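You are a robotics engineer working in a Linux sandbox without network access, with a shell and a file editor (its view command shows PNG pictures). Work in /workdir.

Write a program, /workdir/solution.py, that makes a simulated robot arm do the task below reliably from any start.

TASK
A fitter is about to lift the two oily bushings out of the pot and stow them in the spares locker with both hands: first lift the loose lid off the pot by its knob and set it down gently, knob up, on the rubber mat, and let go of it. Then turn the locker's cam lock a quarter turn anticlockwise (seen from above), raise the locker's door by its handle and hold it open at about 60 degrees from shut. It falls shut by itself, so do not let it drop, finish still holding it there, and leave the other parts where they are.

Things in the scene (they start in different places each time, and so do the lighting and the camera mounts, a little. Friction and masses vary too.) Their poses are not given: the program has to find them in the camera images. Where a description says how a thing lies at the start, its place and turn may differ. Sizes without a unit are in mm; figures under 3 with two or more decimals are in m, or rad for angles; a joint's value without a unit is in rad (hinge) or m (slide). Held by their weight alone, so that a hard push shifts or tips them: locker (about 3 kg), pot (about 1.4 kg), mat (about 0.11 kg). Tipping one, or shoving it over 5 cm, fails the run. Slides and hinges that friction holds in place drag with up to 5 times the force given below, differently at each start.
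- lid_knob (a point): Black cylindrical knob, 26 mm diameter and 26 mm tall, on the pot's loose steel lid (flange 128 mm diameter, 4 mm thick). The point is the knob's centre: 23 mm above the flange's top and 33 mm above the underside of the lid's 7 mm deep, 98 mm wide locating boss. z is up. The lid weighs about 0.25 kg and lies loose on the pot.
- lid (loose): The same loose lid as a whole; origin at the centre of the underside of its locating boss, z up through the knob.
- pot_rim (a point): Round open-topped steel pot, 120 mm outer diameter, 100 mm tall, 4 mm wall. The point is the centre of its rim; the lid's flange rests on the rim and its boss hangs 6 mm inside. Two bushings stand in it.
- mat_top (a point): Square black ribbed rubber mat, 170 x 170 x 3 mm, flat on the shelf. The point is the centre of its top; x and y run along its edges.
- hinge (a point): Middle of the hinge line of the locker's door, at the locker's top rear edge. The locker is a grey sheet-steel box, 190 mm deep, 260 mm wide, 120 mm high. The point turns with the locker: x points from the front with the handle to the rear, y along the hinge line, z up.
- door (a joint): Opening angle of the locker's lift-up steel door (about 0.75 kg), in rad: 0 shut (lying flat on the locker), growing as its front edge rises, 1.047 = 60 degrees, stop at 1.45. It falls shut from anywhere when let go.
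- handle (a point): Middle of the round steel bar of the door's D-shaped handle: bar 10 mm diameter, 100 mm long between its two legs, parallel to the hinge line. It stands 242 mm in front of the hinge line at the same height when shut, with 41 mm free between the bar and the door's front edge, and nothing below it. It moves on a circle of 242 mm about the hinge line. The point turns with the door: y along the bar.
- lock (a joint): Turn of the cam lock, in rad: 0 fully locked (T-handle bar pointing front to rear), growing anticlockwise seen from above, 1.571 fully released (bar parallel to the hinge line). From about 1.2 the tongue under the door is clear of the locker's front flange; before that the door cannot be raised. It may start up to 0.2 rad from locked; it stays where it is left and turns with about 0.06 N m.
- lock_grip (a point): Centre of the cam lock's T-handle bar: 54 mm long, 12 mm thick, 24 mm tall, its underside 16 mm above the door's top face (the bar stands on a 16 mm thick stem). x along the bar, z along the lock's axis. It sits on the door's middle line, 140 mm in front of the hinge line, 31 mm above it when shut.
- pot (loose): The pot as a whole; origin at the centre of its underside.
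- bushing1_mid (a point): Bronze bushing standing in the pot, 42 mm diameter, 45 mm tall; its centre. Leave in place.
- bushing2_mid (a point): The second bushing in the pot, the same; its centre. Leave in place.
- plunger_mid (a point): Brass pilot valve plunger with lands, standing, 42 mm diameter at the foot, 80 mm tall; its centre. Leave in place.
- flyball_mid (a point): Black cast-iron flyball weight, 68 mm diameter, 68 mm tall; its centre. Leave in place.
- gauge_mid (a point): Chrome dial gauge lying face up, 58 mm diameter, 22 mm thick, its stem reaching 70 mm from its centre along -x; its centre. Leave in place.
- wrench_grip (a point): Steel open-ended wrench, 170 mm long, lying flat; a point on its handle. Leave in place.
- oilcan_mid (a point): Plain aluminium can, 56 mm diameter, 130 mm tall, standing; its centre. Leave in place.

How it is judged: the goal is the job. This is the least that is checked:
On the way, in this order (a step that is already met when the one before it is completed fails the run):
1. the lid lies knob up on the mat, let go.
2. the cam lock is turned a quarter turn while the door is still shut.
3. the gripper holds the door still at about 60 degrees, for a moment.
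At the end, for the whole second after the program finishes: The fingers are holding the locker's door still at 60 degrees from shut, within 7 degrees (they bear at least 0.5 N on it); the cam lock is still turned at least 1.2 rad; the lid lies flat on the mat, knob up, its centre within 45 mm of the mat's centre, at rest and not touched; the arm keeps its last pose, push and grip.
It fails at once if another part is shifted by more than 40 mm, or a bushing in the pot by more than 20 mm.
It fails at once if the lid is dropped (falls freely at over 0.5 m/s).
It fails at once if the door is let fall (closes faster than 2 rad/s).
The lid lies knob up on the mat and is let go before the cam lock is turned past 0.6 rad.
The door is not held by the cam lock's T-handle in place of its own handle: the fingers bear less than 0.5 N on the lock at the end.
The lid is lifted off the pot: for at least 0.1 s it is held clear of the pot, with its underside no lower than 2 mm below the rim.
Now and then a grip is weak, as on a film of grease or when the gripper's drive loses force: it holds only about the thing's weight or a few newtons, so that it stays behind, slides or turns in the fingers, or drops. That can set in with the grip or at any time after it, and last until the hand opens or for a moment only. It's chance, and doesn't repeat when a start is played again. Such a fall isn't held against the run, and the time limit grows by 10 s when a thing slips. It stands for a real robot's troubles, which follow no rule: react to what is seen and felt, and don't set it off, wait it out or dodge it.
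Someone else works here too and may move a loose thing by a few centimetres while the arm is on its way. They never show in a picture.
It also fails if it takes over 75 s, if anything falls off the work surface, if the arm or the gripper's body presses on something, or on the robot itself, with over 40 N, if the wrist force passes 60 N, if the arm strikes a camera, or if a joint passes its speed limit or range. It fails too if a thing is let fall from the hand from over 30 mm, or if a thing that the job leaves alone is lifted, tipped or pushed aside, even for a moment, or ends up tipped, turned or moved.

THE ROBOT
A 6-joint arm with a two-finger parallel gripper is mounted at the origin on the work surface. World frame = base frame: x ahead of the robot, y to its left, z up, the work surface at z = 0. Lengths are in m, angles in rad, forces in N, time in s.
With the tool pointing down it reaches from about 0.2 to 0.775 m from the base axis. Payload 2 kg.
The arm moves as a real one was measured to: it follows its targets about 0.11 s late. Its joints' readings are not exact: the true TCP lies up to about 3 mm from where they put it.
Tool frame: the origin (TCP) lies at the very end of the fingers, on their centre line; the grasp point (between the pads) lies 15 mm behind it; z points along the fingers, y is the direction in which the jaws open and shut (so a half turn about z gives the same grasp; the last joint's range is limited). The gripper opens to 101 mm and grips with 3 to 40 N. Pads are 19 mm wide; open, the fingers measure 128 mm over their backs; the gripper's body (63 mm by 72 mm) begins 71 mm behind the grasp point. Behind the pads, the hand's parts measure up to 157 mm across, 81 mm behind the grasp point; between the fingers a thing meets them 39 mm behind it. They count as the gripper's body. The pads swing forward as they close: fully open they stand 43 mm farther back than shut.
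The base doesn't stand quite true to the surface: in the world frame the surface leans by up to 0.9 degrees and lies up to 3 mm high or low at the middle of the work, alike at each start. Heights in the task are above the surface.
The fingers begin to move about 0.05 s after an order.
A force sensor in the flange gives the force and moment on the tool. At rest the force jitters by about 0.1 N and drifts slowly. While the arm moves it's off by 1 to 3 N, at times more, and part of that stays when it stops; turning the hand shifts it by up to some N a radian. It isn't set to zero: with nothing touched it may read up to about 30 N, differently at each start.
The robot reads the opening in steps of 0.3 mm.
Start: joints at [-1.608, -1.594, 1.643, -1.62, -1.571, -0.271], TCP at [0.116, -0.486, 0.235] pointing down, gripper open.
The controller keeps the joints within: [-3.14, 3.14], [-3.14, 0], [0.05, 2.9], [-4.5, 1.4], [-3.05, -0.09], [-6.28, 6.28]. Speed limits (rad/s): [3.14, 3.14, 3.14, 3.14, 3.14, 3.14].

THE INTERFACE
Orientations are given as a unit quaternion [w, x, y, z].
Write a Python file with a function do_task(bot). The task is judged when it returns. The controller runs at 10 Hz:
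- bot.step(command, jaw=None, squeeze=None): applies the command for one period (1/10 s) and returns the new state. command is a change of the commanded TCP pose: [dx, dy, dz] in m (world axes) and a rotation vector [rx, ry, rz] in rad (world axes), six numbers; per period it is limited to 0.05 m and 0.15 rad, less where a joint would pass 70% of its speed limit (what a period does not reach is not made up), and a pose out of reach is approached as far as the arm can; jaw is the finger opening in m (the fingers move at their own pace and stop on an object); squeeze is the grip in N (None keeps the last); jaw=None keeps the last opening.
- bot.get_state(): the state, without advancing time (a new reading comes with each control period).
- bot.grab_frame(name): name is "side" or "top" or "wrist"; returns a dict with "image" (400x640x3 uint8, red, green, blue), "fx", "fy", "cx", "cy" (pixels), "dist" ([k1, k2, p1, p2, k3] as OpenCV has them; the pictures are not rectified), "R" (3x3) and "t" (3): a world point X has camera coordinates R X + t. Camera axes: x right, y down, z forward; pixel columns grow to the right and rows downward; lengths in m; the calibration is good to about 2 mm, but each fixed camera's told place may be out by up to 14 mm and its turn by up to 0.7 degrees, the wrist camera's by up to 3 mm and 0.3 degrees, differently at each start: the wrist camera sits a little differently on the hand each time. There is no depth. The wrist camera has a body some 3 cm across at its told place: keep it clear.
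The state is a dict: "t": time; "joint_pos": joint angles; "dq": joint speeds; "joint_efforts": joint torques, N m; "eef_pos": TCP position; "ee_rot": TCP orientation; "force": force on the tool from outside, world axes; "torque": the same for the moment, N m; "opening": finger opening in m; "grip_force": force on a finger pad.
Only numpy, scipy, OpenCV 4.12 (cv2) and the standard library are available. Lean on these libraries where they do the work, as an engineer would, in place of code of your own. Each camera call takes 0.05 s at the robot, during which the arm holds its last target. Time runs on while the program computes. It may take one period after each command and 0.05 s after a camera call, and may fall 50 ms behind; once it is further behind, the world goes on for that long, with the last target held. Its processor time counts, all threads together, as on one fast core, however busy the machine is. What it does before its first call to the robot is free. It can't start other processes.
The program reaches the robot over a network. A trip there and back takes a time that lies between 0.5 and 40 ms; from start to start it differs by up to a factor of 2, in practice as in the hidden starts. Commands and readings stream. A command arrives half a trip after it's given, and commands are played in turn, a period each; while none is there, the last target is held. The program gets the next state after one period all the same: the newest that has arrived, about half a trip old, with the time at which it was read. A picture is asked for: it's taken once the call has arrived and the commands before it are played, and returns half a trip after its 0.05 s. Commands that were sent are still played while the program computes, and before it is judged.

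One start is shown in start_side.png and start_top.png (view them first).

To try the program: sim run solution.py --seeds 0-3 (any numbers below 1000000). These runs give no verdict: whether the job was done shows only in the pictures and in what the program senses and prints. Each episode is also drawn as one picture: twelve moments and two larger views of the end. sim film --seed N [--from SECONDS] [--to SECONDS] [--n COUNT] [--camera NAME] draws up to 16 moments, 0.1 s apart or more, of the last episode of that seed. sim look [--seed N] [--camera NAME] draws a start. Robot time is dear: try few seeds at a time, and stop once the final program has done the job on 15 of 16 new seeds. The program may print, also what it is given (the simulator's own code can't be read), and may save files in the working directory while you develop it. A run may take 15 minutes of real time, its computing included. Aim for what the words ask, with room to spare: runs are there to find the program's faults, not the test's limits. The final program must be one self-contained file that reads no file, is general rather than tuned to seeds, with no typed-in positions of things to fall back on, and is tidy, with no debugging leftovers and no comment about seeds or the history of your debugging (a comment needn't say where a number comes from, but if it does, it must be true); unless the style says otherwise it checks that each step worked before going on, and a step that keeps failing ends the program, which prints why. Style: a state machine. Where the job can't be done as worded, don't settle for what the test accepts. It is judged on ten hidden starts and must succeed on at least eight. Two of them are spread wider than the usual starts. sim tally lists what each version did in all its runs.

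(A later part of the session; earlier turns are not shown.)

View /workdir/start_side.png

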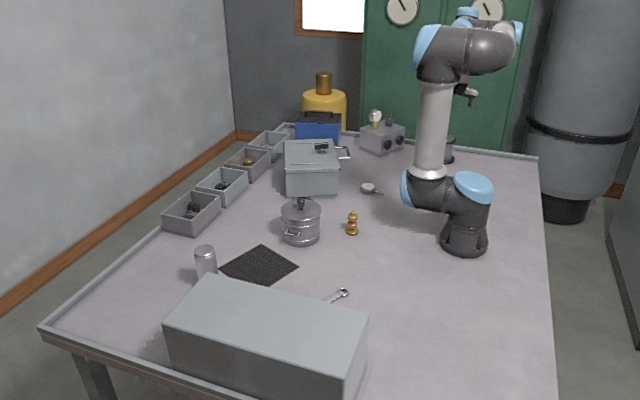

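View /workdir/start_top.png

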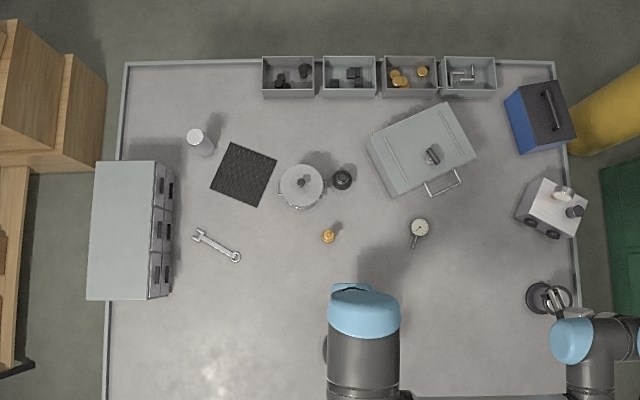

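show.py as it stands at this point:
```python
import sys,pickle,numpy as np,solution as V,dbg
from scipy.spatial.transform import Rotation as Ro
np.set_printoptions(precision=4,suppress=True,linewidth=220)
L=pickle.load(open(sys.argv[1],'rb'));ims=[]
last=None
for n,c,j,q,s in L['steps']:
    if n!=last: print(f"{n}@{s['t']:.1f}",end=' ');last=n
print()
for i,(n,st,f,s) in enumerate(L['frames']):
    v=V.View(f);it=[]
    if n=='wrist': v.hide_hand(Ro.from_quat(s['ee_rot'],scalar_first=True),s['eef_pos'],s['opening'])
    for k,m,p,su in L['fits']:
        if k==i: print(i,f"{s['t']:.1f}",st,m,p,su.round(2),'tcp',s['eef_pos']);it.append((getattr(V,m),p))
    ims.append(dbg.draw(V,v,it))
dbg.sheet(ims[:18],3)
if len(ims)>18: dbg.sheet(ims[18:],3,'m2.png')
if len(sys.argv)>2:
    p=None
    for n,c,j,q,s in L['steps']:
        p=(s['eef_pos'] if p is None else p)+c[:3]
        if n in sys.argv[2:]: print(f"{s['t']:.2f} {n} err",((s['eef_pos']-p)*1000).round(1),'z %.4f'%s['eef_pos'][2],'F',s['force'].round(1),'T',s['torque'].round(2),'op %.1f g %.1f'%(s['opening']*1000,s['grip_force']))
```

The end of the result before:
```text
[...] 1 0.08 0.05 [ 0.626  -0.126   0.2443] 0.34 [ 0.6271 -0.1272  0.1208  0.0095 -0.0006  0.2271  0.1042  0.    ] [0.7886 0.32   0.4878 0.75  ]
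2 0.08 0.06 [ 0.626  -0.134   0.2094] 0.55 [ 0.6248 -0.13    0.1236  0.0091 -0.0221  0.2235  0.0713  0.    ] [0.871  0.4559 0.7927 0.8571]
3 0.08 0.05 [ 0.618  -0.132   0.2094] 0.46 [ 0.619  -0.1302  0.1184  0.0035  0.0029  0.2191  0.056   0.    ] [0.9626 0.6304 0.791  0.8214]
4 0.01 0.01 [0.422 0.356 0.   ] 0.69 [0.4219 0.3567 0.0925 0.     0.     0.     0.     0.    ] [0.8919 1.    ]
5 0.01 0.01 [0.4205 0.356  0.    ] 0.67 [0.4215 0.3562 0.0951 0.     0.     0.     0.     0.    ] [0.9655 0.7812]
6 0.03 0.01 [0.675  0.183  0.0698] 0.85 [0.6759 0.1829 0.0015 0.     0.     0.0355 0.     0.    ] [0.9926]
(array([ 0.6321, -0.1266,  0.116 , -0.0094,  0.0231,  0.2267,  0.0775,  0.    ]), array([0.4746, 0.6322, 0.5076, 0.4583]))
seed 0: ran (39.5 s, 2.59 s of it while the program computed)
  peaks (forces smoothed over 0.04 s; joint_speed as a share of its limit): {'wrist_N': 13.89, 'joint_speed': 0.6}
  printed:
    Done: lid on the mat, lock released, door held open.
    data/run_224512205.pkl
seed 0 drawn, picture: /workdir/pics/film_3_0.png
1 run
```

```bash
cd /workdir; python3 show.py data/run_224512205.pkl lift_lid set_lid_down grip_lock turn_lock grip_handle raise_door hold_door
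```

View /workdir/m.png

View /workdir/pics/film_3_0.png

```text
find_mat@1.2 find_lid@5.1 grip_lid@6.6 lift_lid@9.0 carry_lid@10.2 set_lid_down@13.7 check_lid@16.0 find_lock@17.5 grip_lock@22.3 turn_lock@24.5 check_lock@27.5 grip_handle@29.2 raise_door@32.8 hold_door@36.8 
1 5.0 find_mat MAT [0.676  0.1834 0.0014 0.     0.     0.0362 0.     0.    ] [0.99] tcp [0.684 0.18  0.21 ]
2 6.4 find_lid LID [0.4216 0.3572 0.0942 0.     0.     0.     0.     0.    ] [0.95 0.88] tcp [0.4327 0.3575 0.2102]
3 7.5 grip_lid LID [0.4214 0.357  0.095  0.     0.     0.     0.     0.    ] [0.96 0.78] tcp [0.4215 0.3572 0.1523]
4 8.3 grip_lid LID [0.4209 0.3563 0.0943 0.     0.     0.     0.     0.    ] [0.84 0.81] tcp [0.4214 0.357  0.113 ]
5 10.0 lift_lid LID [ 0.4216  0.3573  0.1572  0.018  -0.0206  0.      0.      0.    ] [1.   0.25] tcp [0.4214 0.357  0.1734]
6 13.4 carry_lid LID [0.6764 0.1843 0.0335 0.0251 0.0118 0.     0.     0.    ] [1.   0.62] tcp [0.6763 0.184  0.0498]
6 13.4 carry_lid MAT [0.6755 0.1833 0.002  0.     0.     0.0359 0.     0.    ] [0.92] tcp [0.6763 0.184  0.0498]
7 17.3 check_lid LID [ 0.6777  0.1848  0.0024  0.0149 -0.0011  0.      0.      0.    ] [1. 1.] tcp [0.6766 0.184  0.21  ]
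7 17.3 check_lid MAT [0.676  0.1832 0.0014 0.     0.     0.0363 0.     0.    ] [0.98] tcp [0.6766 0.184  0.21  ]
8 19.6 find_lock LOCKER_DOOR [ 0.6262 -0.1287  0.1226  0.      0.      0.2205  0.1     0.    ] [0.85 0.61 0.78] tcp [ 0.4951 -0.1571  0.21  ]
8 19.6 find_lock LOCK_BAR [ 0.6252 -0.1288  0.1226  0.      0.      0.2205  0.0631  0.    ] [0.69] tcp [ 0.4951 -0.1571  0.21  ]
9 21.8 find_lock LOCKER_DOOR [ 0.6273 -0.128   0.1185  0.      0.      0.2248  0.0631  0.    ] [0.75 0.28 0.51] tcp [ 0.4886 -0.1595  0.21  ]
9 21.8 find_lock LOCK_BAR [ 0.6245 -0.1293  0.1185  0.      0.      0.2248  0.0989  0.    ] [0.76] tcp [ 0.4886 -0.1595  0.21  ]
10 28.8 check_lock LOCKER_DOOR [ 0.6259 -0.1289  0.1225  0.      0.      0.2229  0.0989  0.    ] [0.88 0.32 0.78] tcp [ 0.4877 -0.1597  0.21  ]
10 28.8 check_lock LOCK_BAR [ 0.6242 -0.1294  0.1225  0.      0.      0.2229  1.5898  0.    ] [0.55] tcp [ 0.4877 -0.1597  0.21  ]
11 30.2 grip_handle LOCKER_DOOR [ 0.6127 -0.1313  0.1209  0.      0.      0.2106  1.5898  0.    ] [0.76 0.49 0.66] tcp [ 0.3678 -0.1877  0.1572]
11 30.2 grip_handle LOCK_BAR [ 0.6148 -0.1313  0.1209  0.      0.      0.2106  1.7084  0.    ] [0.57] tcp [ 0.3678 -0.1877  0.1572]
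12 31.6 grip_handle LOCKER_DOOR [ 0.6142 -0.1361  0.12    0.      0.      0.1866  1.5898  0.    ] [0.57 0.35 0.62] tcp [ 0.3946 -0.1815  0.1095]
12 31.6 grip_handle LOCK_BAR [ 0.6131 -0.1347  0.12    0.      0.      0.1866  1.5674  0.    ] [0.59] tcp [ 0.3946 -0.1815  0.1095]
8.99 lift_lid err [-0.3  0.  -1.7] z 0.1134 F [ -2.2   4.5 -14.2] T [0.12 0.05 0.02] op 25.1 g 22.3
9.09 lift_lid err [-0.5 -0.1 -5.4] z 0.1152 F [ -2.8   4.3 -15.3] T [0.04 0.09 0.04] op 24.9 g 22.4
9.19 lift_lid err [-0.5 -0.1 -8.3] z 0.1204 F [ -2.2   3.7 -15.5] T [0.04 0.08 0.03] op 24.9 g 22.4
9.29 lift_lid err [ -0.5  -0.1 -10.2] z 0.1281 F [ -1.7   4.3 -16. ] T [0.05 0.07 0.02] op 24.9 g 22.4
9.39 lift_lid err [ -0.4  -0.1 -11. ] z 0.1374 F [ -3.    4.5 -15.1] T [0.05 0.09 0.03] op 24.9 g 22.4
9.49 lift_lid err [ -0.4  -0.  -10.7] z 0.1473 F [ -2.7   4.6 -15.1] T [0.04 0.09 0.02] op 24.9 g 22.4
9.59 lift_lid err [-0.3 -0.  -9.3] z 0.1567 F [ -1.5   4.3 -14.6] T [0.05 0.09 0.04] op 24.9 g 22.4
9.69 lift_lid err [-0.3  0.  -6.8] z 0.1648 F [ -1.8   4.5 -15. ] T [0.03 0.09 0.03] op 24.9 g 22.4
9.79 lift_lid err [-0.3  0.  -3.3] z 0.1704 F [ -2.5   4.8 -14.7] T [0.03 0.08 0.03] op 24.9 g 22.4
9.89 lift_lid err [-0.3 -0.  -0.8] z 0.1729 F [ -2.6   4.3 -14.9] T [0.04 0.09 0.04] op 24.9 g 22.4
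9.99 lift_lid err [-0.4 -0.  -0.3] z 0.1734 F [ -2.4   4.4 -14.9] T [0.04 0.08 0.03] op 24.9 g 22.4
13.68 set_lid_down err [-0.4  0.   0.8] z 0.0496 F [ -2.3   4.9 -14.5] T [0.07 0.09 0.04] op 24.9 g 22.5
13.78 set_lid_down err [-0.4  0.   2.8] z 0.0483 F [ -2.3   4.8 -14.2] T [0.04 0.08 0.04] op 24.9 g 22.5
13.88 set_lid_down err [-0.4  0.   4.3] z 0.0453 F [ -2.5   4.5 -14.8] T [0.06 0.09 0.03] op 24.9 g 22.5
13.98 set_lid_down err [-0.4  0.   5. ] z 0.0410 F [ -2.6   4.6 -13.9] T [0.05 0.1  0.03] op 24.9 g 22.5
14.08 set_lid_down err [-0.5 -0.   4.7] z 0.0362 F [ -2.4   4.7 -14.2] T [0.06 0.09 0.03] op 24.9 g 22.5
14.18 set_lid_down err [-0.5 -0.   3.6] z 0.0318 F [ -2.3   4.6 -14.7] T [0.02 0.09 0.03] op 24.9 g 22.5
14.28 set_lid_down err [-0.6 -0.   1.6] z 0.0285 F [ -2.3   4.5 -15.1] T [0.03 0.1  0.03] op 24.9 g 22.5
14.38 set_lid_down err [-0.5  0.   0.7] z 0.0268 F [ -2.3   4.2 -15. ] T [0.03 0.1  0.03] op 24.9 g 22.5
14.48 set_lid_down err [-0.5 -0.   0.6] z 0.0260 F [ -2.3   4.5 -14.7] T [0.03 0.07 0.04] op 24.9 g 22.5
14.58 set_lid_down err [-0.5  0.   0.6] z 0.0251 F [ -2.1   4.6 -15.2] T [0.05 0.09 0.03] op 24.9 g 22.5
14.68 set_lid_down err [-0.5  0.   0.6] z 0.0243 F [ -2.4   4.7 -15.1] T [0.04 0.09 0.05] op 24.9 g 22.5
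14.78 set_lid_down err [-0.5  0.   0.6] z 0.0235 F [ -2.3   4.6 -14.7] T [0.02 0.09 0.03] op 24.9 g 22.5
14.88 set_lid_down err [-0.5  0.   0.6] z 0.0227 F [ -2.4   4.3 -15.1] T [0.04 0.09 0.03] op 24.9 g 22.5
14.98 set_lid_down err [-0.5  0.   0.6] z 0.0219 F [ -2.4   4.6 -15. ] T [0.05 0.08 0.02] op 24.9 g 22.5
15.08 set_lid_down err [-0.5  0.   0.6] z 0.0212 F [ -2.6   4.8 -14.7] T [0.05 0.1  0.05] op 24.9 g 22.5
15.18 set_lid_down err [-0.5  0.   0.6] z 0.0203 F [ -2.5   4.7 -14.7] T [0.03 0.11 0.03] op 24.9 g 22.5
15.28 set_lid_down err [-0.4  0.   1.1] z 0.0201 F [-8.4  3.4 -3. ] T [-0.26  2.06  0.03] op 24.9 g 23.6
15.38 set_lid_down err [-0.4  0.  -0. ] z 0.0201 F [-9.3  3.  -2.8] T [-0.32  2.26  0.03] op 24.9 g 23.8
15.48 set_lid_down err [-0.4  0.  -0. ] z 0.0201 F [ -2.7   4.5 -12.2] T [0.03 0.09 0.03] op 28.9 g 0.0
15.58 set_lid_down err [-0.2  0.   0. ] z 0.0201 F [ -2.4   4.3 -12.3] T [0.02 0.11 0.02] op 41.6 g 0.0
15.68 set_lid_down err [-0.3  0.   0. ] z 0.0201 F [ -2.    4.4 -12.2] T [0.03 0.11 0.04] op 54.3 g 0.0
15.78 set_lid_down err [-0.3  0.   0. ] z 0.0201 F [ -2.1   4.4 -12.5] T [0.03 0.11 0.03] op 60.1 g 0.0
15.88 set_lid_down err [-0.3  0.  -0. ] z 0.0201 F [ -2.2   4.2 -12.6] T [0.04 0.09 0.03] op 60.1 g 0.0
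22.27 grip_lock err [-0.1  0.   0. ] z 0.2100 F [ -2.6   3.2 -12.9] T [-0.01  0.07  0.02] op 98.5 g 0.0
22.38 grip_lock err [0.1 0.1 0. ] z 0.2100 F [ -2.2   3.6 -12.7] T [-0.01  0.07  0.03] op 91.0 g 0.0
22.48 grip_lock err [-0.   0.1 -0. ] z 0.2100 F [ -2.2   3.  -12.9] T [-0.01  0.05  0.03] op 79.8 g 0.0
22.57 grip_lock err [-0.2  0.  -0. ] z 0.2100 F [ -2.6   3.1 -12.7] T [-0.02  0.06  0.02] op 65.6 g 0.0
22.68 grip_lock err [-0.3  0.  -0. ] z 0.2100 F [ -2.4   2.4 -13.1] T [-0.05  0.07  0.01] op 50.6 g 0.0
22.77 grip_lock err [-0.3 -0.   1.7] z 0.2097 F [ -2.4   2.6 -12.8] T [-0.03  0.07  0.03] op 50.0 g 0.0
22.88 grip_lock err [-0.2  0.   5. ] z 0.2075 F [ -2.5   3.6 -12.4] T [-0.02  0.07  0.03] op 50.0 g 0.0
22.98 grip_lock err [-0.2 -0.1  8.1] z 0.2025 F [ -3.2   2.8 -12.5] T [-0.03  0.06  0.02] op 50.0 g 0.0
23.07 grip_lock err [-0.2 -0.1 10.2] z 0.1947 F [ -3.    2.3 -11.7] T [-0.04  0.08  0.03] op 50.0 g 0.0
23.18 grip_lock err [-0.2 -0.  11.4] z 0.1851 F [ -3.7   3.2 -12.8] T [-0.03  0.09  0.02] op 50.0 g 0.0
23.27 grip_lock err [-0.2 -0.1 11.6] z 0.1746 F [ -2.9   2.9 -12.9] T [-0.04  0.07  0.03] op 50.0 g 0.0
23.38 grip_lock err [-0.2 -0.  10.9] z 0.1640 F [ -2.6   3.1 -12.6] T [-0.03  0.08  0.02] op 50.0 g 0.0
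23.48 grip_lock err [-0.3  0.   9.2] z 0.1542 F [ -2.6   2.4 -12.9] T [-0.02  0.06  0.03] op 50.0 g 0.0
23.57 grip_lock err [-0.3  0.   6.6] z 0.1461 F [ -2.2   2.7 -13. ] T [-0.05  0.07  0.03] op 50.0 g 0.0
23.68 grip_lock err [-0.4  0.1  3. ] z 0.1405 F [ -3.8   2.7 -12.8] T [-0.03  0.08  0.02] op 50.0 g 0.0
23.77 grip_lock err [-0.4  0.   0.5] z 0.1380 F [ -2.7   3.  -12.6] T [-0.04  0.07  0.02] op 50.0 g 0.0
23.88 grip_lock err [-0.3 -0.   0.1] z 0.1376 F [ -2.6   2.8 -12. ] T [-0.04  0.08  0.02] op 50.0 g 0.0
23.98 grip_lock err [-0.3  0.  -0. ] z 0.1375 F [ -2.7   2.7 -13. ] T [-0.05  0.09  0.03] op 46.0 g 0.0
24.07 grip_lock err [-0.3  0.  -0. ] z 0.1375 F [ -2.4   3.  -13.2] T [-0.04  0.07  0.02] op 33.2 g 0.0
24.18 grip_lock err [-0.3  0.  -0. ] z 0.1375 F [ -2.7   3.  -12.9] T [-0.04  0.07  0.02] op 20.5 g 0.0
24.27 grip_lock err [-0.  -0.6  0.4] z 0.1379 F [-3.2 -0.1 -9.8] T [-0.92  0.25 -0.18] op 11.0 g 26.2
24.38 grip_lock err [-0.  -0.6  0.4] z 0.1379 F [-2.3 -0.8 -9.4] T [-1.11 -0.04 -0.17] op 11.0 g 26.3
24.48 turn_lock err [-0.  -0.6  0.4] z 0.1379 F [-2.4 -0.8 -9.3] T [-1.12 -0.05 -0.17] op 11.0 g 26.3
24.57 turn_lock err [-0.1 -0.6  0.4] z 0.1379 F [-1.9 -0.7 -9.3] T [-1.13 -0.06 -0.19] op 11.0 g 26.3
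24.68 turn_lock err [-0.  -0.6  0.4] z 0.1380 F [-2.2 -0.9 -9.1] T [-1.17 -0.05 -0.21] op 11.0 g 26.3
24.77 turn_lock err [-0.  -0.6  0.4] z 0.1379 F [-2.4 -1.4 -9.4] T [-1.21 -0.12 -0.2 ] op 11.0 g 26.3
24.88 turn_lock err [-0.  -0.6  0.4] z 0.1379 F [-2.2 -1.6 -9.6] T [-1.32 -0.16 -0.18] op 11.0 g 26.3
24.98 turn_lock err [-0.  -0.7  0.4] z 0.1379 F [ -1.6  -2.8 -10.1] T [-1.39 -0.26 -0.2 ] op 11.0 g 26.3
25.07 turn_lock err [-0.  -0.7  0.4] z 0.1379 F [ -1.1  -3.1 -10.4] T [-1.5  -0.33 -0.21] op 11.0 g 26.2
25.18 turn_lock err [ 0.  -0.7  0.4] z 0.1379 F [ -1.4  -4.3 -10.4] T [-1.62 -0.44 -0.22] op 11.0 g 26.2
25.27 turn_lock err [ 0.  -0.8  0.4] z 0.1379 F [ -0.6  -4.9 -10.2] T [-1.72 -0.56 -0.21] op 11.0 g 26.2
25.38 turn_lock err [ 0.1 -0.8  0.5] z 0.1380 F [ -0.2  -5.6 -10.8] T [-1.83 -0.73 -0.21] op 11.0 g 26.1
25.48 turn_lock err [ 0.1 -0.8  0.4] z 0.1380 F [  0.8  -6.  -11.8] T [-1.94 -0.87 -0.2 ] op 11.0 g 26.1
25.57 turn_lock err [ 0.1 -0.9  0.4] z 0.1379 F [  1.9  -7.2 -12.2] T [-2.05 -1.07 -0.21] op 11.0 g 26.0
25.68 turn_lock err [ 0.2 -0.9  0.4] z 0.1379 F [  1.7  -7.4 -12.1] T [-2.12 -1.24 -0.2 ] op 11.0 g 26.0
25.77 turn_lock err [ 0.2 -0.8  0.5] z 0.1380 F [  1.9  -6.8 -11.4] T [-1.89 -1.17 -0.21] op 11.0 g 26.0
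25.88 turn_lock err [ 0.2 -0.8  0.4] z 0.1379 F [  2.6  -7.6 -11.8] T [-1.87 -1.27 -0.21] op 11.0 g 26.0
25.98 turn_lock err [ 0.2 -0.8  0.4] z 0.1379 F [  2.6  -7.4 -11.6] T [-1.81 -1.36 -0.21] op 11.0 g 26.0
26.07 turn_lock err [ 0.2 -0.8  0.4] z 0.1380 F [  4.   -8.1 -11.8] T [-1.76 -1.45 -0.22] op 11.0 g 26.0
26.18 turn_lock err [ 0.3 -0.7  0.5] z 0.1380 F [  4.5  -7.7 -12.6] T [-1.71 -1.52 -0.21] op 11.0 g 26.0
26.27 turn_lock err [ 0.3 -0.7  0.5] z 0.1380 F [  4.5  -7.9 -12.2] T [-1.66 -1.6  -0.22] op 11.0 g 26.0
26.38 turn_lock err [ 0.3 -0.7  0.5] z 0.1380 F [  5.8  -8.6 -11.8] T [-1.61 -1.63 -0.21] op 11.0 g 26.0
26.48 turn_lock err [ 0.3 -0.7  0.4] z 0.1379 F [  5.7  -8.2 -12.2] T [-1.58 -1.71 -0.18] op 11.0 g 26.0
26.57 turn_lock err [ 0.3 -0.7  0.5] z 0.1380 F [  6.2  -8.  -12.2] T [-1.52 -1.73 -0.2 ] op 11.0 g 26.0
26.68 turn_lock err [ 0.3 -0.6  0.5] z 0.1380 F [  6.2  -7.5 -12.3] T [-1.53 -1.76 -0.2 ] op 11.0 g 26.0
26.77 turn_lock err [ 0.3 -0.7  0.5] z 0.1380 F [  6.3  -7.8 -12.5] T [-1.52 -1.76 -0.2 ] op 11.0 g 26.0
26.88 turn_lock err [ 0.3 -0.6  0.5] z 0.1380 F [  6.4  -8.  -12.1] T [-1.51 -1.77 -0.2 ] op 11.0 g 26.0
26.98 turn_lock err [-0.1 -0.3  0.2] z 0.1377 F [  1.7  -3.3 -12.6] T [-0.09 -0.23  0.02] op 15.0 g 0.0
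27.07 turn_lock err [-0.3 -0.  -0. ] z 0.1375 F [  1.8  -3.2 -12.8] T [-0.13 -0.2   0.03] op 27.5 g 0.0
27.18 turn_lock err [-0.3  0.   0. ] z 0.1375 F [  2.   -3.2 -12.6] T [-0.12 -0.19  0.03] op 40.2 g 0.0
27.27 turn_lock err [-0.3  0.   0. ] z 0.1375 F [  2.1  -3.3 -12.6] T [-0.13 -0.22  0.02] op 50.0 g 0.0
27.38 turn_lock err [-0.3 -0.   0. ] z 0.1375 F [  1.9  -3.2 -12.8] T [-0.12 -0.2   0.03] op 50.0 g 0.0
29.23 grip_handle err [4.1 1.6 1.9] z 0.2096 F [  2.4  -3.7 -13. ] T [-0.11 -0.31  0.03] op 98.5 g 0.0
29.32 grip_handle err [12.5  4.2  5.4] z 0.2072 F [  4.1  -3.4 -11.4] T [-0.07 -0.35  0.02] op 90.7 g 0.0
29.43 grip_handle err [18.9  5.7  8.5] z 0.2018 F [  3.1  -3.2 -11.4] T [-0.12 -0.21  0.02] op 79.8 g 0.0
29.52 grip_handle err [22.3  5.8 10.3] z 0.1939 F [  1.9  -1.1 -14. ] T [-0.2   0.05 -0.01] op 65.3 g 0.0
29.62 grip_handle err [22.4  4.9 10.6] z 0.1845 F [  1.2  -2.  -14.8] T [-0.29  0.31 -0.  ] op 48.6 g 0.0
29.73 grip_handle err [19.6  3.7  9.4] z 0.1748 F [  1.2  -2.9 -14.2] T [-0.32  0.6  -0.01] op 36.1 g 0.0
29.82 grip_handle err [14.3  2.4  6.9] z 0.1662 F [  1.9  -1.9 -13.6] T [-0.34  0.84 -0.02] op 36.1 g 0.0
29.93 grip_handle err [6.5 1.  3.2] z 0.1603 F [  1.8  -2.8 -15.3] T [-0.41  1.05 -0.01] op 36.1 g 0.0
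30.02 grip_handle err [0.8 0.  0.6] z 0.1577 F [  1.5  -3.2 -14.2] T [-0.41  1.01 -0.02] op 36.1 g 0.0
30.12 grip_handle err [-0.2 -0.2  0.1] z 0.1572 F [  2.3  -2.9 -13.7] T [-0.38  0.91 -0.02] op 36.1 g 0.0
30.23 grip_handle err [-0.3 -0.1  0. ] z 0.1572 F [  2.7  -3.  -13.7] T [-0.37  0.89 -0.03] op 36.1 g 0.0
30.67 grip_handle err [-1.5 -0.3  2.2] z 0.1567 F [  2.4  -3.2 -13.2] T [-0.36  0.87 -0.04] op 36.1 g 0.0
30.77 grip_handle err [-3.8 -0.9  6.3] z 0.1539 F [  1.6  -2.9 -13.1] T [-0.39  0.88 -0.03] op 36.1 g 0.0
30.87 grip_handle err [-5.5 -1.4  9.4] z 0.1477 F [  1.8  -3.2 -13.1] T [-0.36  0.89 -0.04] op 36.1 g 0.0
30.97 grip_handle err [-6.2 -1.6 10.7] z 0.1389 F [  2.   -3.2 -13.4] T [-0.37  0.86 -0.02] op 36.1 g 0.0
31.07 grip_handle err [-6.  -1.5 10.2] z 0.1291 F [  1.9  -3.3 -13.5] T [-0.36  0.91 -0.02] op 36.1 g 0.0
31.17 grip_handle err [-4.8 -1.1  8. ] z 0.1201 F [  2.4  -3.  -14.3] T [-0.37  0.91 -0.03] op 36.1 g 0.0
31.27 grip_handle err [-2.6 -0.4  3.9] z 0.1134 F [  2.8  -2.7 -14.9] T [-0.37  0.88 -0.02] op 36.1 g 0.0
31.37 grip_handle err [-0.8  0.   0.7] z 0.1102 F [  2.2  -3.1 -14. ] T [-0.38  0.9  -0.03] op 36.1 g 0.0
31.47 grip_handle err [-0.4  0.1  0. ] z 0.1095 F [  2.   -2.9 -13.6] T [-0.37  0.89 -0.03] op 36.1 g 0.0
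31.57 grip_handle err [-0.3  0.   0. ] z 0.1095 F [  2.3  -3.2 -13.4] T [-0.37  0.9  -0.03] op 36.1 g 0.0
32.05 grip_handle err [-0.3 -0.   0. ] z 0.1095 F [  2.2  -3.3 -13.8] T [-0.37  0.92 -0.02] op 32.1 g 0.0
32.15 grip_handle err [-0.3  0.  -0. ] z 0.1095 F [  2.5  -3.2 -13.5] T [-0.37  0.89 -0.02] op 19.4 g 0.0
32.25 grip_handle err [-0.7  0.1 -0.4] z 0.1091 F [  7.3  -1.5 -17.7] T [-0.14  0.31  0.02] op 8.7 g 13.7
32.35 grip_handle err [-0.6  0.1 -0.4] z 0.1091 F [  2.   -3.5 -18.2] T [-0.69  1.59 -0.14] op 8.7 g 13.8
32.45 grip_handle err [-0.6  0.1 -0.4] z 0.1091 F [  2.5  -3.8 -18.3] T [-0.7   1.59 -0.14] op 8.7 g 13.8
32.55 grip_handle err [-0.6  0.1 -0.4] z 0.1091 F [  2.4  -3.8 -18.1] T [-0.7   1.59 -0.13] op 8.7 g 13.8
32.65 grip_handle err [-0.6  0.2 -0.4] z 0.1091 F [  2.4  -3.8 -17.9] T [-0.72  1.59 -0.15] op 8.7 g 13.9
32.75 raise_door err [-0.6  0.1 -0.7] z 0.1092 F [  2.9  -4.  -18.2] T [-0.78  1.56 -0.19] op 8.7 g 13.8
32.85 raise_door err [-0.6  0.1 -1.6] z 0.1097 F [  2.   -4.1 -18.5] T [-0.76  1.61 -0.18] op 8.7 g 13.8
32.95 raise_door err [-0.6  0.1 -2.6] z 0.1110 F [  2.7  -4.1 -18.9] T [-0.8   1.62 -0.2 ] op 8.7 g 13.8
33.05 raise_door err [-0.7  0.1 -3.5] z 0.1131 F [  2.6  -4.  -18.7] T [-0.87  1.68 -0.21] op 8.7 g 13.8
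33.15 raise_door err [-0.8  0.1 -4.3] z 0.1160 F [  3.1  -4.2 -19.2] T [-0.97  1.74 -0.27] op 8.7 g 13.8
33.25 raise_door err [-0.9  0.  -5.1] z 0.1198 F [  3.   -4.6 -19.3] T [-1.07  1.79 -0.32] op 8.7 g 13.8
33.35 raise_door err [-1.  -0.1 -5.8] z 0.1242 F [  2.7  -5.6 -19. ] T [-1.17  1.91 -0.35] op 8.7 g 13.8
33.45 raise_door err [-1.2 -0.2 -6.5] z 0.1293 F [  1.2  -5.  -19.3] T [-1.26  2.1  -0.4 ] op 8.7 g 13.8
33.55 raise_door err [-1.5 -0.3 -7.1] z 0.1350 F [  0.6  -6.3 -19.2] T [-1.41  2.33 -0.42] op 8.7 g 13.8
33.65 raise_door err [-1.8 -0.4 -7.7] z 0.1412 F [  0.3  -5.9 -18.9] T [-1.37  2.57 -0.38] op 8.7 g 13.8
33.75 raise_door err [-2.2 -0.5 -8.3] z 0.1479 F [ -0.8  -6.1 -19.3] T [-1.32  2.76 -0.33] op 8.7 g 13.8
33.85 raise_door err [-2.5 -0.5 -8.7] z 0.1550 F [ -1.3  -6.3 -18.1] T [-1.26  2.91 -0.27] op 8.7 g 13.8
33.95 raise_door err [-2.9 -0.6 -9.1] z 0.1626 F [ -2.3  -5.7 -17.8] T [-1.22  2.99 -0.23] op 8.7 g 13.8
34.05 raise_door err [-3.3 -0.7 -9.4] z 0.1705 F [ -2.2  -5.3 -17.9] T [-1.17  2.98 -0.24] op 8.7 g 13.8
34.15 raise_door err [-3.6 -0.8 -9.6] z 0.1786 F [ -2.1  -5.4 -17.7] T [-1.15  3.04 -0.2 ] op 8.7 g 13.8
34.25 raise_door err [-4.1 -0.9 -9.7] z 0.1870 F [ -3.1  -5.9 -17.5] T [-1.14  3.05 -0.17] op 8.7 g 13.7
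34.35 raise_door err [-4.5 -1.  -9.8] z 0.1954 F [ -2.2  -5.5 -17.3] T [-1.15  2.99 -0.2 ] op 8.7 g 13.7
34.45 raise_door err [-4.9 -1.2 -9.8] z 0.2039 F [ -3.4  -5.3 -16.7] T [-1.1   2.92 -0.19] op 8.7 g 13.7
34.55 raise_door err [-5.2 -1.3 -9.7] z 0.2124 F [ -3.7  -5.1 -16.3] T [-1.12  3.01 -0.19] op 8.7 g 13.6
34.65 raise_door err [-5.6 -1.4 -9.5] z 0.2210 F [ -3.1  -5.3 -15.5] T [-1.08  2.87 -0.2 ] op 8.7 g 13.6
34.75 raise_door err [-6.  -1.4 -9.4] z 0.2292 F [ -3.   -5.3 -15.8] T [-1.11  2.95 -0.19] op 8.7 g 13.5
34.85 raise_door err [-6.3 -1.5 -9.1] z 0.2374 F [ -3.2  -4.3 -15.4] T [-1.07  2.81 -0.2 ] op 8.7 g 13.6
34.95 raise_door err [-6.5 -1.6 -8.7] z 0.2454 F [ -3.4  -5.6 -15.7] T [-1.08  2.9  -0.2 ] op 8.7 g 13.5
35.05 raise_door err [-6.7 -1.7 -8.4] z 0.2530 F [ -3.3  -5.7 -15.2] T [-1.06  2.74 -0.2 ] op 8.7 g 13.5
35.15 raise_door err [-6.9 -1.7 -8. ] z 0.2603 F [ -3.1  -6.3 -14.4] T [-1.03  2.72 -0.19] op 8.7 g 13.5
35.25 raise_door err [-7.  -1.8 -7.5] z 0.2673 F [ -3.9  -5.9 -13. ] T [-1.03  2.7  -0.21] op 8.7 g 13.5
35.35 raise_door err [-7.  -1.8 -7. ] z 0.2739 F [ -3.4  -5.7 -12.6] T [-1.04  2.64 -0.22] op 8.7 g 13.5
35.45 raise_door err [-6.9 -1.8 -6.5] z 0.2801 F [ -4.4  -5.9 -13.2] T [-1.06  2.7  -0.21] op 8.7 g 13.4
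35.55 raise_door err [-6.8 -1.8 -6. ] z 0.2858 F [ -3.9  -6.  -12.6] T [-1.06  2.63 -0.21] op 8.7 g 13.4
35.65 raise_door err [-6.7 -1.8 -5.4] z 0.2911 F [ -4.   -5.6 -12.6] T [-1.02  2.59 -0.21] op 8.7 g 13.4
35.75 raise_door err [-6.4 -1.8 -4.9] z 0.2960 F [ -3.8  -5.5 -12.4] T [-1.04  2.46 -0.23] op 8.7 g 13.4
35.85 raise_door err [-6.1 -1.7 -4.3] z 0.3004 F [ -4.1  -5.1 -11.6] T [-1.01  2.41 -0.24] op 8.7 g 13.4
35.95 raise_door err [-5.7 -1.6 -3.8] z 0.3043 F [ -4.4  -5.  -10.4] T [-0.96  2.44 -0.21] op 8.7 g 13.4
36.05 raise_door err [-5.2 -1.6 -3.3] z 0.3077 F [ -3.4  -6.1 -10.8] T [-1.11  2.26 -0.32] op 8.7 g 13.4
36.15 raise_door err [-4.7 -1.4 -2.7] z 0.3107 F [ -4.1  -6.2 -10.4] T [-1.15  2.18 -0.36] op 8.7 g 13.5
36.25 raise_door err [-4.1 -1.4 -2.2] z 0.3132 F [ -1.6  -6.3 -12.4] T [-1.27  1.9  -0.46] op 8.7 g 13.2
36.35 raise_door err [-3.4 -1.2 -1.7] z 0.3153 F [ -3.6  -7.5 -10.7] T [-1.27  1.99 -0.45] op 8.7 g 13.5
36.45 raise_door err [-2.8 -1.1 -1.3] z 0.3169 F [ -2.7  -7.2 -11.2] T [-1.37  1.91 -0.51] op 8.7 g 13.5
36.55 raise_door err [-2.  -0.9 -0.8] z 0.3180 F [ -1.9  -7.  -10.9] T [-1.38  1.87 -0.54] op 8.7 g 13.5
36.65 raise_door err [-1.2 -0.7 -0.2] z 0.3188 F [ -2.8  -6.9 -10.8] T [-1.32  1.85 -0.49] op 8.7 g 13.6
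36.75 hold_door err [-0.6 -0.6  0.1] z 0.3191 F [ -3.   -7.  -10.6] T [-1.31  1.88 -0.5 ] op 8.7 g 13.6
36.85 hold_door err [-0.5 -0.6  0.2] z 0.3192 F [ -3.   -6.7 -10.2] T [-1.27  1.9  -0.46] op 8.7 g 13.6
36.95 hold_door err [-0.5 -0.5  0.2] z 0.3192 F [ -2.5  -6.5 -10.2] T [-1.25  1.89 -0.46] op 8.7 g 13.6
37.05 hold_door err [-0.5 -0.5  0.2] z 0.3192 F [ -2.9  -6.6 -10.4] T [-1.26  1.9  -0.47] op 8.7 g 13.6
37.15 hold_door err [-0.5 -0.6  0.2] z 0.3192 F [ -2.9  -6.8 -10.3] T [-1.27  1.9  -0.46] op 8.7 g 13.6
37.25 hold_door err [-0.5 -0.6  0.2] z 0.3192 F [ -2.8  -6.6 -10.7] T [-1.28  1.91 -0.45] op 8.7 g 13.6
37.35 hold_door err [-0.5 -0.6  0.2] z 0.3192 F [ -3.2  -6.6 -10.6] T [-1.28  1.91 -0.46] op 8.7 g 13.6
37.45 hold_door err [-0.5 -0.6  0.2] z 0.3192 F [ -2.9  -6.5 -10.7] T [-1.27  1.9  -0.46] op 8.7 g 13.6
37.55 hold_door err [-0.5 -0.6  0.1] z 0.3192 F [ -2.6  -6.7 -10.5] T [-1.28  1.92 -0.47] op 8.7 g 13.6
37.65 hold_door err [-0.5 -0.6  0.2] z 0.3192 F [ -2.8  -6.7 -10.2] T [-1.27  1.89 -0.46] op 8.7 g 13.6
37.75 hold_door err [-0.5 -0.6  0.2] z 0.3192 F [ -2.6  -6.9 -10.6] T [-1.27  1.9  -0.46] op 8.7 g 13.6
37.85 hold_door err [-0.5 -0.6  0.2] z 0.3192 F [ -2.9  -6.8 -10.4] T [-1.27  1.88 -0.45] op 8.7 g 13.6
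```

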